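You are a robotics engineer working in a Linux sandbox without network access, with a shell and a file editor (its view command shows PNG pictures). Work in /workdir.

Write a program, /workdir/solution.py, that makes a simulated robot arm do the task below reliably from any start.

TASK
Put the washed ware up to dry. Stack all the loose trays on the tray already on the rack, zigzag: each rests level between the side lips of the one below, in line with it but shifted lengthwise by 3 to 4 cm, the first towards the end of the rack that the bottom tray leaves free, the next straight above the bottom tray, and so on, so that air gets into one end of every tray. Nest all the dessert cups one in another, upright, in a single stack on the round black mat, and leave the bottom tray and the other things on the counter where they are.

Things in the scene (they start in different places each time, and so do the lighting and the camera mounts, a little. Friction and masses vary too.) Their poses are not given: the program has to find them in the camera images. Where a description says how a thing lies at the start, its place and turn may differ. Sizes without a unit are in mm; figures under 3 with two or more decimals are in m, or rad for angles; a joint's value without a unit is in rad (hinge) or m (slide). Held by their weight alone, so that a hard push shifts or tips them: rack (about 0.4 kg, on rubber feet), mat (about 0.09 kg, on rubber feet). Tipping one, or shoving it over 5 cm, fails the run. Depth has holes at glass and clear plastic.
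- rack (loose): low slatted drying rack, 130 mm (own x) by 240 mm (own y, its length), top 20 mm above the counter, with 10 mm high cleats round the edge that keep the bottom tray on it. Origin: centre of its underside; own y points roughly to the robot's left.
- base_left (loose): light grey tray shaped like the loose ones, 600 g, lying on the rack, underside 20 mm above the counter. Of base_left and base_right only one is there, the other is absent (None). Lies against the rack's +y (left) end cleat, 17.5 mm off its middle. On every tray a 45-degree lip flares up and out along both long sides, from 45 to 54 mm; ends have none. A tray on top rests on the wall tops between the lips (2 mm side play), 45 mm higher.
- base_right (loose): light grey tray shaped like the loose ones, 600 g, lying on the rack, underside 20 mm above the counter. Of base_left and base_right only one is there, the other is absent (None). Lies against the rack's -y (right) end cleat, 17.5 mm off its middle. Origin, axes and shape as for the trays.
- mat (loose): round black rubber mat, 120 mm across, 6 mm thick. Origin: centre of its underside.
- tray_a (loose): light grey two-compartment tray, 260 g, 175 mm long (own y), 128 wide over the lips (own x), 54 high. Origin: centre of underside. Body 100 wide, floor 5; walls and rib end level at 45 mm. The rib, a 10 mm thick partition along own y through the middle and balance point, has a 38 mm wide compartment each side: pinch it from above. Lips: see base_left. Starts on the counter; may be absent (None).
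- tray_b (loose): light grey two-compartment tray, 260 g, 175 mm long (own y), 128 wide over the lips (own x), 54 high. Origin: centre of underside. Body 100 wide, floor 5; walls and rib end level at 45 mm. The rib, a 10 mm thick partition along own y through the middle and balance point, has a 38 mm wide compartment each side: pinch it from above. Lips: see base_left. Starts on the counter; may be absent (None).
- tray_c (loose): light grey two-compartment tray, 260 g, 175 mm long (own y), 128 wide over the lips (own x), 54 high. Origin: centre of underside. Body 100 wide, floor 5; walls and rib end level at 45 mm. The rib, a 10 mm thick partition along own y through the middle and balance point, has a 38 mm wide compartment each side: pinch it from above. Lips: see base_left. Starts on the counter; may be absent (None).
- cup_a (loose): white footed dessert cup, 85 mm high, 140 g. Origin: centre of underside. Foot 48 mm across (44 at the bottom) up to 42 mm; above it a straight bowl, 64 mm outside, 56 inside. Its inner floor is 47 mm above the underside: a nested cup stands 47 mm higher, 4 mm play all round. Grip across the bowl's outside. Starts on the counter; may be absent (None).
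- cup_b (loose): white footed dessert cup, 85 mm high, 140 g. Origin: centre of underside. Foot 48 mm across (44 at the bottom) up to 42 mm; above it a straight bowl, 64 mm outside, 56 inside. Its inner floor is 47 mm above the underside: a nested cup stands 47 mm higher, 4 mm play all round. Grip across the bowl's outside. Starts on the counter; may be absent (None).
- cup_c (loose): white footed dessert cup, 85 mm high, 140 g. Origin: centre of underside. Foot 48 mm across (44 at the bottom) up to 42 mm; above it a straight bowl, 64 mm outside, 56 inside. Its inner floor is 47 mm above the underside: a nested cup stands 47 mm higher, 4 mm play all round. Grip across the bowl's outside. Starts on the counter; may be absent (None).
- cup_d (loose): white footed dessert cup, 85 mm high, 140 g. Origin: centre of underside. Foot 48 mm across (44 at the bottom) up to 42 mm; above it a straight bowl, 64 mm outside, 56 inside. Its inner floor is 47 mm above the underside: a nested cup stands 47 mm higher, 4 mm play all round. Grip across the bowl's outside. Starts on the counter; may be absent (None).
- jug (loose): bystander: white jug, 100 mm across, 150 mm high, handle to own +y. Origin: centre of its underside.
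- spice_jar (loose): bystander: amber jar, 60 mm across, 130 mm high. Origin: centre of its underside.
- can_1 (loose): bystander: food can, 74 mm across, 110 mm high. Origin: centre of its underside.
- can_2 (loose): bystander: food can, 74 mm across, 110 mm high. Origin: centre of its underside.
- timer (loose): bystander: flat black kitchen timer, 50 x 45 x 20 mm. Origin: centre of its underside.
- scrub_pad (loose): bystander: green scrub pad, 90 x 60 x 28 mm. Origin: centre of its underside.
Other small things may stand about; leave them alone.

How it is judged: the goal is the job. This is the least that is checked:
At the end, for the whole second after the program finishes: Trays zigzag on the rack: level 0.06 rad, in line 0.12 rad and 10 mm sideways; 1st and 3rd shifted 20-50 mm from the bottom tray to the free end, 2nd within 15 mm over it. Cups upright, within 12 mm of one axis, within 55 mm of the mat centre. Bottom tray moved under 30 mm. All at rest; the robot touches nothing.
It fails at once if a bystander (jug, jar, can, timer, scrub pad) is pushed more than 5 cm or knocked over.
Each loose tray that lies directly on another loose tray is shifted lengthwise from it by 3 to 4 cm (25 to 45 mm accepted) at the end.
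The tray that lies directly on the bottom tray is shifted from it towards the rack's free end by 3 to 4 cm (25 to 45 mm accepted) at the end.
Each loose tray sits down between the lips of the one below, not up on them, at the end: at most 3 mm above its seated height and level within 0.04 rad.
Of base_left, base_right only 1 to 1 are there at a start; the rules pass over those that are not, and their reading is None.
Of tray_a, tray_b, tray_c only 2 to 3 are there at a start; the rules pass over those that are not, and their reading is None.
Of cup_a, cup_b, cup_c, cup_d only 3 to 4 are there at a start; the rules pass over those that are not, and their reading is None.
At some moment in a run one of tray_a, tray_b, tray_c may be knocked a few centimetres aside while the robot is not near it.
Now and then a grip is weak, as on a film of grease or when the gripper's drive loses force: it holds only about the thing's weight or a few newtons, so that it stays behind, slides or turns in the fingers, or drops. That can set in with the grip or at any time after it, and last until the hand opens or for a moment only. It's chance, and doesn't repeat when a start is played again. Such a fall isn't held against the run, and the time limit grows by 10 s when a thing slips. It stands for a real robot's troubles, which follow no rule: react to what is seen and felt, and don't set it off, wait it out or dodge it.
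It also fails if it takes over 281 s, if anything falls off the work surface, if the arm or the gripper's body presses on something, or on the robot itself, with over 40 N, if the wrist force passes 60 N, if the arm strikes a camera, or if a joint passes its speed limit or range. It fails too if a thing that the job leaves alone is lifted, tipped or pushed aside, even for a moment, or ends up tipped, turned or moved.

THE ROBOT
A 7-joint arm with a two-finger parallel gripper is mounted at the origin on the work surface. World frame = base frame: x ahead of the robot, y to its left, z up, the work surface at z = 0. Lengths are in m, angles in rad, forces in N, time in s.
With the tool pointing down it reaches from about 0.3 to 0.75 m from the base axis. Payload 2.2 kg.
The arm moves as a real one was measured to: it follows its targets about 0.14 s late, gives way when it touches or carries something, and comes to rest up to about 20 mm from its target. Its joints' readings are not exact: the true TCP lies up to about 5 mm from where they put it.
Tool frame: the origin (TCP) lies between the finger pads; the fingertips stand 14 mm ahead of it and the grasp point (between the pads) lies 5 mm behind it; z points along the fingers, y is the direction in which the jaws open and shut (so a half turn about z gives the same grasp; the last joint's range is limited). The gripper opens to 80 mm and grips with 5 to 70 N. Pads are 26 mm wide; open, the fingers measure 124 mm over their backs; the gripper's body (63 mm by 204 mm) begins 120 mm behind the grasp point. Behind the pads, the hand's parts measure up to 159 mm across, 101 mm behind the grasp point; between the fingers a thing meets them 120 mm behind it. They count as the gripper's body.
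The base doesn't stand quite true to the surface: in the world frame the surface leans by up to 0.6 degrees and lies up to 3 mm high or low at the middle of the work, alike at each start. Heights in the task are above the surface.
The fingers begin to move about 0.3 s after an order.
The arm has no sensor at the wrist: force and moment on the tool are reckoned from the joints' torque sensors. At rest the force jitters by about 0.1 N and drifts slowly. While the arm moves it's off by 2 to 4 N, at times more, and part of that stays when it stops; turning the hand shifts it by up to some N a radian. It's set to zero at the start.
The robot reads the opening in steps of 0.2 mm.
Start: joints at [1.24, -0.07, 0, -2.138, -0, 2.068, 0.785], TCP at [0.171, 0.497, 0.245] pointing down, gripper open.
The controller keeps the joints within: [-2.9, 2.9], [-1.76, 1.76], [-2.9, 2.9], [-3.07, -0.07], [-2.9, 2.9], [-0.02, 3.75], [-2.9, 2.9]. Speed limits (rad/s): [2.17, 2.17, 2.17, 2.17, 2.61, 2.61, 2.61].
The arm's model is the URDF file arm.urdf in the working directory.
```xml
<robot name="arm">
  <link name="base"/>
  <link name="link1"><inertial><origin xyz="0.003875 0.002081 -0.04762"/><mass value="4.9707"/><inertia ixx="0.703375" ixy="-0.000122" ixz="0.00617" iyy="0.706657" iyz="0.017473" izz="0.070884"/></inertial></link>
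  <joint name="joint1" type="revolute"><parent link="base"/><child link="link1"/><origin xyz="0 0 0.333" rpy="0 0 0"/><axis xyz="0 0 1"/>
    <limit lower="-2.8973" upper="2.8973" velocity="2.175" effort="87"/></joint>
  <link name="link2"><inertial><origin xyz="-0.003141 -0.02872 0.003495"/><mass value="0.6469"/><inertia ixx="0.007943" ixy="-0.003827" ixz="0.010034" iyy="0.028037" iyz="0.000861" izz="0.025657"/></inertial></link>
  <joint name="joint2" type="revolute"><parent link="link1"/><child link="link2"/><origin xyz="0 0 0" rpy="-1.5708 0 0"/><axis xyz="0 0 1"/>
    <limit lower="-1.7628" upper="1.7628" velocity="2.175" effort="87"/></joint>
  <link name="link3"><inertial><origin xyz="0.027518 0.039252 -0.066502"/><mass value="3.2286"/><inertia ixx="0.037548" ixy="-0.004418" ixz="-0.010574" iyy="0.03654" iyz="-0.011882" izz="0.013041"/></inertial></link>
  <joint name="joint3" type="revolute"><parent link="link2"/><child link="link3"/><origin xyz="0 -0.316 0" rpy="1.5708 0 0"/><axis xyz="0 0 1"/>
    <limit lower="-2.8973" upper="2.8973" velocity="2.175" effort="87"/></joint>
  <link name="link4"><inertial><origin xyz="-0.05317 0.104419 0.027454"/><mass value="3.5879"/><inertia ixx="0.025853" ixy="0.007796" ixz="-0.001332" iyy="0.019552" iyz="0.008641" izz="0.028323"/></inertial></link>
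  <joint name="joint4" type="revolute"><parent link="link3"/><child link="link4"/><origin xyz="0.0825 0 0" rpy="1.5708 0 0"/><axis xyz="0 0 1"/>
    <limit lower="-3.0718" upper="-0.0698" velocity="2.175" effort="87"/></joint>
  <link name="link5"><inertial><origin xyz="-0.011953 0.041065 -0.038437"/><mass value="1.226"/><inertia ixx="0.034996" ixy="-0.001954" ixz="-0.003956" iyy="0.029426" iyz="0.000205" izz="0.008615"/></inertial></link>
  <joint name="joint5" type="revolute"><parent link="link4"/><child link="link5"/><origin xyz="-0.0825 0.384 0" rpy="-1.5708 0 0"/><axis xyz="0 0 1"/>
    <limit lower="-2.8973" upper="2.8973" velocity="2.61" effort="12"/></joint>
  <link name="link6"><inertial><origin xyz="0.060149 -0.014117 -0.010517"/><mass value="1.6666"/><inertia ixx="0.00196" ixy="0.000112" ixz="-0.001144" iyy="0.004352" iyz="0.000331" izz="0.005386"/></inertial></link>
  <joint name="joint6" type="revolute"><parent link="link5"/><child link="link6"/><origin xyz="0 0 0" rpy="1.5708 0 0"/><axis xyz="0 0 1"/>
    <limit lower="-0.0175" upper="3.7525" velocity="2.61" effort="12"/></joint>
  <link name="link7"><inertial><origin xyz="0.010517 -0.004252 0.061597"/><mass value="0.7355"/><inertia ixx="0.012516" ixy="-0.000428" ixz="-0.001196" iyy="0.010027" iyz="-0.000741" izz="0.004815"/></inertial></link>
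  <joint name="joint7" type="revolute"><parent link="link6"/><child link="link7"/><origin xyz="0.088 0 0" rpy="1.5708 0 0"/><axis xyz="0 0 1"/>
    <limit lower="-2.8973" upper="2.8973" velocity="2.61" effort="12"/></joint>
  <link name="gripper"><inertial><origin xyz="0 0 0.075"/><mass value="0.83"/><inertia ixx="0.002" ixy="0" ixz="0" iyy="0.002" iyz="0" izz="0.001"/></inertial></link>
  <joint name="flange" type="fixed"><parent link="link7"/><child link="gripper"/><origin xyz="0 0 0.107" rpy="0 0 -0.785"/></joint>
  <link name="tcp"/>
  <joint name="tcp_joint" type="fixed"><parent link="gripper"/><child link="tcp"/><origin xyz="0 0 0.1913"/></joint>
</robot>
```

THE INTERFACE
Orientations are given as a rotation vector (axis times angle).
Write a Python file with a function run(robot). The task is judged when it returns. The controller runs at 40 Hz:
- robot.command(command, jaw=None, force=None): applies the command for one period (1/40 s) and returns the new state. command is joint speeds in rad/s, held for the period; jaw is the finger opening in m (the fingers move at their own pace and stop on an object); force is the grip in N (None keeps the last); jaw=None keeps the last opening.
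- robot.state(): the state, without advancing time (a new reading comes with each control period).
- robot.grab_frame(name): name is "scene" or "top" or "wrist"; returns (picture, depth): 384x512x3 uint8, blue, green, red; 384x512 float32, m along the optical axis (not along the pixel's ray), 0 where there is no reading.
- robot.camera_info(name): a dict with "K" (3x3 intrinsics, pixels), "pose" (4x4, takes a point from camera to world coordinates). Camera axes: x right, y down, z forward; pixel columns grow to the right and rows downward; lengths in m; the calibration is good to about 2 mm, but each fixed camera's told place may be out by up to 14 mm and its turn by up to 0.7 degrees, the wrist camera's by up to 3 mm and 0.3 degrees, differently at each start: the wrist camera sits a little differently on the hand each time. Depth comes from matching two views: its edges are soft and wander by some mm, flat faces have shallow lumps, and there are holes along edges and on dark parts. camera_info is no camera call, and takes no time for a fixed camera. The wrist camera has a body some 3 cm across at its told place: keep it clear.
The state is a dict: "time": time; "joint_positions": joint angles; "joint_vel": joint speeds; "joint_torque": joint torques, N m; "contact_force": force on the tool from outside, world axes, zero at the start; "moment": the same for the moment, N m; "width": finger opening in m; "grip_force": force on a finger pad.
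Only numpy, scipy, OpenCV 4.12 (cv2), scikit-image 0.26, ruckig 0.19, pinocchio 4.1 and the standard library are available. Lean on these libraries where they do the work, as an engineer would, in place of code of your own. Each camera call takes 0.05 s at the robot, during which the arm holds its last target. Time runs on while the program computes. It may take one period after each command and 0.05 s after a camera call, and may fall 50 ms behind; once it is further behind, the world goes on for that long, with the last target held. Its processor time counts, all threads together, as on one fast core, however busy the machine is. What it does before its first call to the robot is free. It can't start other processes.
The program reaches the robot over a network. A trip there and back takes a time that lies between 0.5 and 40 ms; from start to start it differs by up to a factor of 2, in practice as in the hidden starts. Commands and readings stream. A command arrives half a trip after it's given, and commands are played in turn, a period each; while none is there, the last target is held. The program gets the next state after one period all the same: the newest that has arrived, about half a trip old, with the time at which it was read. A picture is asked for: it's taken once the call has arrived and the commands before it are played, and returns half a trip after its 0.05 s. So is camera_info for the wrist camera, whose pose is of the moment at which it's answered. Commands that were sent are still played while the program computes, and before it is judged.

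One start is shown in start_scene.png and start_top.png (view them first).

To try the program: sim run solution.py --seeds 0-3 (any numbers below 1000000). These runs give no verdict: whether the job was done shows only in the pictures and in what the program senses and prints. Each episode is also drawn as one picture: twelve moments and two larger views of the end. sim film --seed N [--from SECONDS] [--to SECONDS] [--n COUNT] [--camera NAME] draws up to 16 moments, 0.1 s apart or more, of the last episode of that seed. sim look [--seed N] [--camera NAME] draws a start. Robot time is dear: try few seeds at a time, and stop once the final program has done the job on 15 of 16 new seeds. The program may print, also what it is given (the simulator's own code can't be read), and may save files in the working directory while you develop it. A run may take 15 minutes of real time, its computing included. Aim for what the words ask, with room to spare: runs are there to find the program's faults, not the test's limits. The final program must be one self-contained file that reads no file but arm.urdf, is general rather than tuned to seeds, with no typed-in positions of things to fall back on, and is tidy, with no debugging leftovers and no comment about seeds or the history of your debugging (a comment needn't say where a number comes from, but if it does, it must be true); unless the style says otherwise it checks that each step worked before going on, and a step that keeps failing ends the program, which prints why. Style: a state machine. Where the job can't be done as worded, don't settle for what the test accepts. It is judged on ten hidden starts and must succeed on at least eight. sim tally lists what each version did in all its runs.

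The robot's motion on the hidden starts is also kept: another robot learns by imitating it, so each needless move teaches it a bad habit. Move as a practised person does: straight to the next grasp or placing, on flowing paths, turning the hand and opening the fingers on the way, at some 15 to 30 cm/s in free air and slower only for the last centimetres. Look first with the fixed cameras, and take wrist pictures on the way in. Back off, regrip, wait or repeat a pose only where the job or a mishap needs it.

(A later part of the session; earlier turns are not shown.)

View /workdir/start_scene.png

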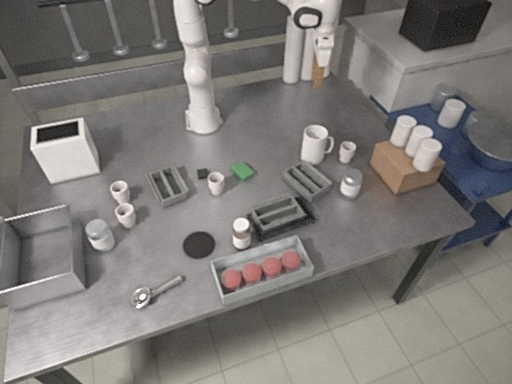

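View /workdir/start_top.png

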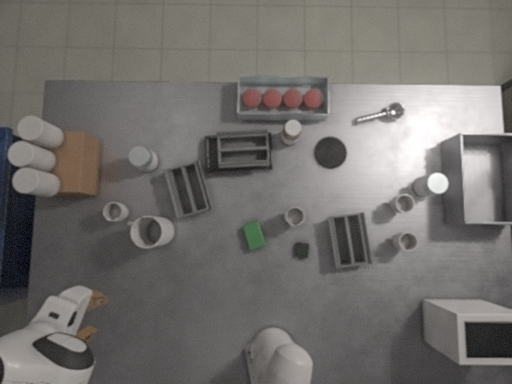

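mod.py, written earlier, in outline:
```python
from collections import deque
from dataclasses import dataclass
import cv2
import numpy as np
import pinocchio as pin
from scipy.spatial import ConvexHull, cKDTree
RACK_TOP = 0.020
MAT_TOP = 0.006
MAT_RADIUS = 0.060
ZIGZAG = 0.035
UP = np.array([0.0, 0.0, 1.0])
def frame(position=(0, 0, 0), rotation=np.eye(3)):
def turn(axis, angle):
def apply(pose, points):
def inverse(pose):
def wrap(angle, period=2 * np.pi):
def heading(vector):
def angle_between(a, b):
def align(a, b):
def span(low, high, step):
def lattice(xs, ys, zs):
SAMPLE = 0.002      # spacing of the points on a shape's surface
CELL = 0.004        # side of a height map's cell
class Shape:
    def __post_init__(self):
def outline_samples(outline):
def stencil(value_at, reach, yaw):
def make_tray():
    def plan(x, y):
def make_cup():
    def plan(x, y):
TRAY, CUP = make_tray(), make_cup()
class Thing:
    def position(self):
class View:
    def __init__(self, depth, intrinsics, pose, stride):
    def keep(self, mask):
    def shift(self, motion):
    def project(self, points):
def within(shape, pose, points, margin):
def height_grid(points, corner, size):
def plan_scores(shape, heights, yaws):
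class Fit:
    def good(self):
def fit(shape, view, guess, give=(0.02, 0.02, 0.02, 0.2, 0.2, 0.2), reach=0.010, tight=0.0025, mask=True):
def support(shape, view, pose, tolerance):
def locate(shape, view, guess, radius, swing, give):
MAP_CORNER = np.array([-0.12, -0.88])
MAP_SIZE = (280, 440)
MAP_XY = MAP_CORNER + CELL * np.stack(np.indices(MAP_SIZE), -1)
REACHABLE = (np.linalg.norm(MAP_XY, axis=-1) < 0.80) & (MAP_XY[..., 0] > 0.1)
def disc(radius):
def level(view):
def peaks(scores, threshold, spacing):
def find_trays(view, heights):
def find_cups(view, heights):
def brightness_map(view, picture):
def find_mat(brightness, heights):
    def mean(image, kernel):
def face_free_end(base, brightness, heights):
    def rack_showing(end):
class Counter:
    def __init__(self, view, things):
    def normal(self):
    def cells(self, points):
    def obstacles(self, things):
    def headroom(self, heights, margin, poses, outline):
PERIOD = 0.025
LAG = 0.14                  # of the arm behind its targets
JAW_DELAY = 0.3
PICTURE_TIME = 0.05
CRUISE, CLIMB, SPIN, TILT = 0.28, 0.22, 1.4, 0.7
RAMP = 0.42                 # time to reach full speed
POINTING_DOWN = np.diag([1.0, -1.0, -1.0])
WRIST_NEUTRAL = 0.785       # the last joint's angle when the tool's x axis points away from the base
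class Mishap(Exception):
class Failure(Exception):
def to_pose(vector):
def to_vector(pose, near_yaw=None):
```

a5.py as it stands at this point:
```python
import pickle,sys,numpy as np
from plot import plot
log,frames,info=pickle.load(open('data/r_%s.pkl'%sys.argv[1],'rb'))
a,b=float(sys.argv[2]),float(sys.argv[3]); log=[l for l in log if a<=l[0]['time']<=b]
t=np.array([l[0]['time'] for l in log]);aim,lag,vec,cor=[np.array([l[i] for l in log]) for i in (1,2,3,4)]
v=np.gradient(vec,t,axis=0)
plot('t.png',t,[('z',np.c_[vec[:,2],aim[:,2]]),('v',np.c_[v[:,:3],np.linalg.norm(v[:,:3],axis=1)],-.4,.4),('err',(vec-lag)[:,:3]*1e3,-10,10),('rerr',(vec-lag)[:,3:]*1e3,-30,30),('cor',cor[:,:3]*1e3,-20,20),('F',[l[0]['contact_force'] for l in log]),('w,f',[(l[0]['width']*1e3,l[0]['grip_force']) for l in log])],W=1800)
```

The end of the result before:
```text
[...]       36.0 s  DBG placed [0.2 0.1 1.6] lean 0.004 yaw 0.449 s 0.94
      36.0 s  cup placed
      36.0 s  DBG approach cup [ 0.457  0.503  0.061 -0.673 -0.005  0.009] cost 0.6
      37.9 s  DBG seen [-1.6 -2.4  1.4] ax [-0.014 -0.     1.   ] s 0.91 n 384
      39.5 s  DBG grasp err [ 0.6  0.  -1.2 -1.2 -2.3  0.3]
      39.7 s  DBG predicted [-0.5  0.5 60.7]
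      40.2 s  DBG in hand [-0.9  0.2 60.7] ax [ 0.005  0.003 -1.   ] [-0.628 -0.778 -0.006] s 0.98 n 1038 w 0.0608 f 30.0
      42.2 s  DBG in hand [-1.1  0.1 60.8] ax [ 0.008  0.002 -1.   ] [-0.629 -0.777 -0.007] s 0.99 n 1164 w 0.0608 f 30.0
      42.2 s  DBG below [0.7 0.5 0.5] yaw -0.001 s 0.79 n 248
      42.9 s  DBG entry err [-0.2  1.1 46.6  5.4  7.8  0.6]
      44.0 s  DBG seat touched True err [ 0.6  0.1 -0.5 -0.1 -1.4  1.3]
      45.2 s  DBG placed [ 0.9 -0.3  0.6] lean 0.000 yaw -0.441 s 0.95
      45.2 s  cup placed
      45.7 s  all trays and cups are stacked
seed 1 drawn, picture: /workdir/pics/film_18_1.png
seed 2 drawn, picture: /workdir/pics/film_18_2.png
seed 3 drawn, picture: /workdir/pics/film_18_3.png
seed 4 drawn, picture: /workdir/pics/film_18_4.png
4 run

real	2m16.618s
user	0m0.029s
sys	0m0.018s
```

```bash
cd /workdir; cat p1.py p2.py > mod.py; cat > a6.py <<'E'
from mod import *
import pickle,glob
def sets():
    for f in sorted(glob.glob('data/g_*.pkl')):
        d=pickle.load(open(f,'rb')); yield f,[x for x in d['top']],d['top_info']
    for f in sorted(glob.glob('data/r_*.pkl')):
        _,fr,info=pickle.load(open(f,'rb')); yield f,[x[1] for x in fr[:3]],info['top']
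for f,fr,info in sets():
    D=np.stack([x[1] for x in fr]); dep=(D.sum(0)/np.maximum((D>0).sum(0),1)).astype('f4')
    v=View(dep,info['K'],info['pose'],1); level(v)
    heights=height_grid(v.points,MAP_CORNER,MAP_SIZE); o=[]
    scores, _ = plan_scores(CUP, heights, [0.0])
    for cell in peaks(scores, 0.42, 0.06):
        radius = np.linalg.norm(MAP_XY - MAP_XY[cell], axis=-1)
        ft=fit(CUP,v,frame((*MAP_XY[cell],0)),(.01,.01,.01,.002,.002,.1),reach=.012,tight=.005)
        o.append('[%.2f rim %.0f mid %.0f s %.2f d %s]'%(scores[cell],1e3*np.nanpercentile(heights[radius < 0.036], 90),1e3*np.nanmedian(heights[radius < 0.014]),ft.support,np.round((ft.pose[:3,3]-np.r_[MAP_XY[cell],0])*1e3).astype(int)))
    print(f[-9:],len(find_cups(v,heights)),*o)
E
python3 a6.py; python3 a5.py 18473666 0 35
```

View /workdir/t.png

```text
09357.pkl 3 [0.73 rim 69 mid 46 s 0.67 d [ 0 -2 -1]] [0.68 rim 72 mid 48 s 0.68 d [-1  3  1]] [0.66 rim 70 mid 46 s 0.67 d [-2  1 -1]] [0.44 rim 109 mid 76 s 0.68 d [ 1 -4 -1]]
10733.pkl 4 [0.88 rim 55 mid 46 s 0.77 d [ 0 -3 -1]] [0.73 rim 71 mid 47 s 0.69 d [ 2 -5  0]] [0.66 rim 72 mid 48 s 0.67 d [-1 -1  0]] [0.65 rim 70 mid 48 s 0.69 d [-3  0  1]]
46158.pkl 3 [0.94 rim 59 mid 48 s 0.74 d [2 0 1]] [0.76 rim 66 mid 46 s 0.69 d [-4 -7 -1]] [0.68 rim 71 mid 48 s 0.67 d [3 1 0]] [0.46 rim 129 mid 98 s 0.16 d [0 1 0]]
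47984.pkl 3 [0.71 rim 67 mid 47 s 0.69 d [-2  7  1]] [0.70 rim 72 mid 47 s 0.67 d [2 3 0]] [0.66 rim 70 mid 46 s 0.68 d [ 2 -3 -1]]
48126.pkl 4 [0.94 rim 55 mid 46 s 0.76 d [ 0  0 -1]] [0.75 rim 70 mid 47 s 0.69 d [0 5 1]] [0.74 rim 67 mid 47 s 0.69 d [ 0 -6  0]] [0.72 rim 70 mid 46 s 0.66 d [-2  0 -1]]
48353.pkl 4 [0.91 rim 58 mid 48 s 0.76 d [0 0 1]] [0.69 rim 70 mid 46 s 0.67 d [-1 -4  0]] [0.68 rim 69 mid 47 s 0.70 d [-1  3  0]] [0.67 rim 71 mid 48 s 0.68 d [3 0 1]]
63342.pkl 4 [0.93 rim 58 mid 47 s 0.76 d [0 2 0]] [0.73 rim 71 mid 47 s 0.71 d [2 3 0]] [0.70 rim 68 mid 48 s 0.70 d [-3 10  1]] [0.69 rim 71 mid 47 s 0.67 d [-2  2 -1]] [0.51 rim 128 mid 89 s 0.30 d [1 1 0]] [0.42 rim 110 mid 88 s 0.17 d [1 0 0]]
65290.pkl 4 [0.93 rim 55 mid 47 s 0.76 d [-2  1  1]] [0.77 rim 67 mid 48 s 0.69 d [0 6 1]] [0.70 rim 73 mid 49 s 0.67 d [-3  1  2]] [0.69 rim 70 mid 47 s 0.69 d [ 2 -1  1]] [0.52 rim 116 mid 67 s 0.40 d [ 1 -1  2]]
66278.pkl 3 [0.78 rim 68 mid 47 s 0.69 d [-2  9  0]] [0.76 rim 71 mid 47 s 0.69 d [ 0 -3  0]] [0.69 rim 70 mid 48 s 0.69 d [-1  2  0]] [0.44 rim 131 mid 111 s 0.23 d [0 0 0]]
68532.pkl 3 [0.91 rim 59 mid 47 s 0.75 d [-1  0  1]] [0.74 rim 70 mid 47 s 0.66 d [-1  4  1]] [0.69 rim 71 mid 48 s 0.69 d [ 1 -4  1]]
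75450.pkl 3 [0.91 rim 61 mid 46 s 0.73 d [-2  1  0]] [0.75 rim 71 mid 48 s 0.67 d [1 5 2]] [0.74 rim 68 mid 48 s 0.69 d [ 3 -5  2]] [0.49 rim 127 mid 81 s 0.28 d [ 1  0 -3]]
76918.pkl 3 [0.86 rim 60 mid 47 s 0.75 d [-2  5  0]] [0.71 rim 73 mid 47 s 0.68 d [-3  3  0]] [0.67 rim 69 mid 47 s 0.70 d [ 0 -1  0]] [0.43 rim 47 mid 46 s 0.40 d [ 0  2 -1]]
83242.pkl 3 [0.73 rim 70 mid 47 s 0.67 d [1 0 0]] [0.71 rim 72 mid 47 s 0.65 d [-2  4  1]] [0.63 rim 71 mid 46 s 0.67 d [-2  2  0]]
73508.pkl 4 [0.91 rim 58 mid 49 s 0.77 d [-3  3  1]] [0.69 rim 69 mid 47 s 0.69 d [-2  7  0]] [0.69 rim 69 mid 46 s 0.69 d [ 1 -8 -1]] [0.66 rim 69 mid 48 s 0.70 d [-2  7  1]]
73527.pkl 3 [0.95 rim 59 mid 48 s 0.74 d [-3  1  2]] [0.72 rim 68 mid 45 s 0.69 d [-4 -7 -1]] [0.69 rim 72 mid 48 s 0.68 d [3 1 0]]
73633.pkl 4 [0.90 rim 55 mid 45 s 0.76 d [-2 -1 -1]] [0.74 rim 71 mid 47 s 0.69 d [ 2 -6  0]] [0.69 rim 70 mid 49 s 0.69 d [-2  0  2]] [0.63 rim 72 mid 49 s 0.70 d [-1 -2  0]] [0.43 rim 112 mid 46 s 0.46 d [ 1 -1 -1]]
73666.pkl 2 [0.74 rim 68 mid 47 s 0.68 d [-3  3  0]] [0.68 rim 70 mid 46 s 0.66 d [ 1 -2  0]] [0.66 rim 68 mid 67 s 0.66 d [-1  0  1]]
```

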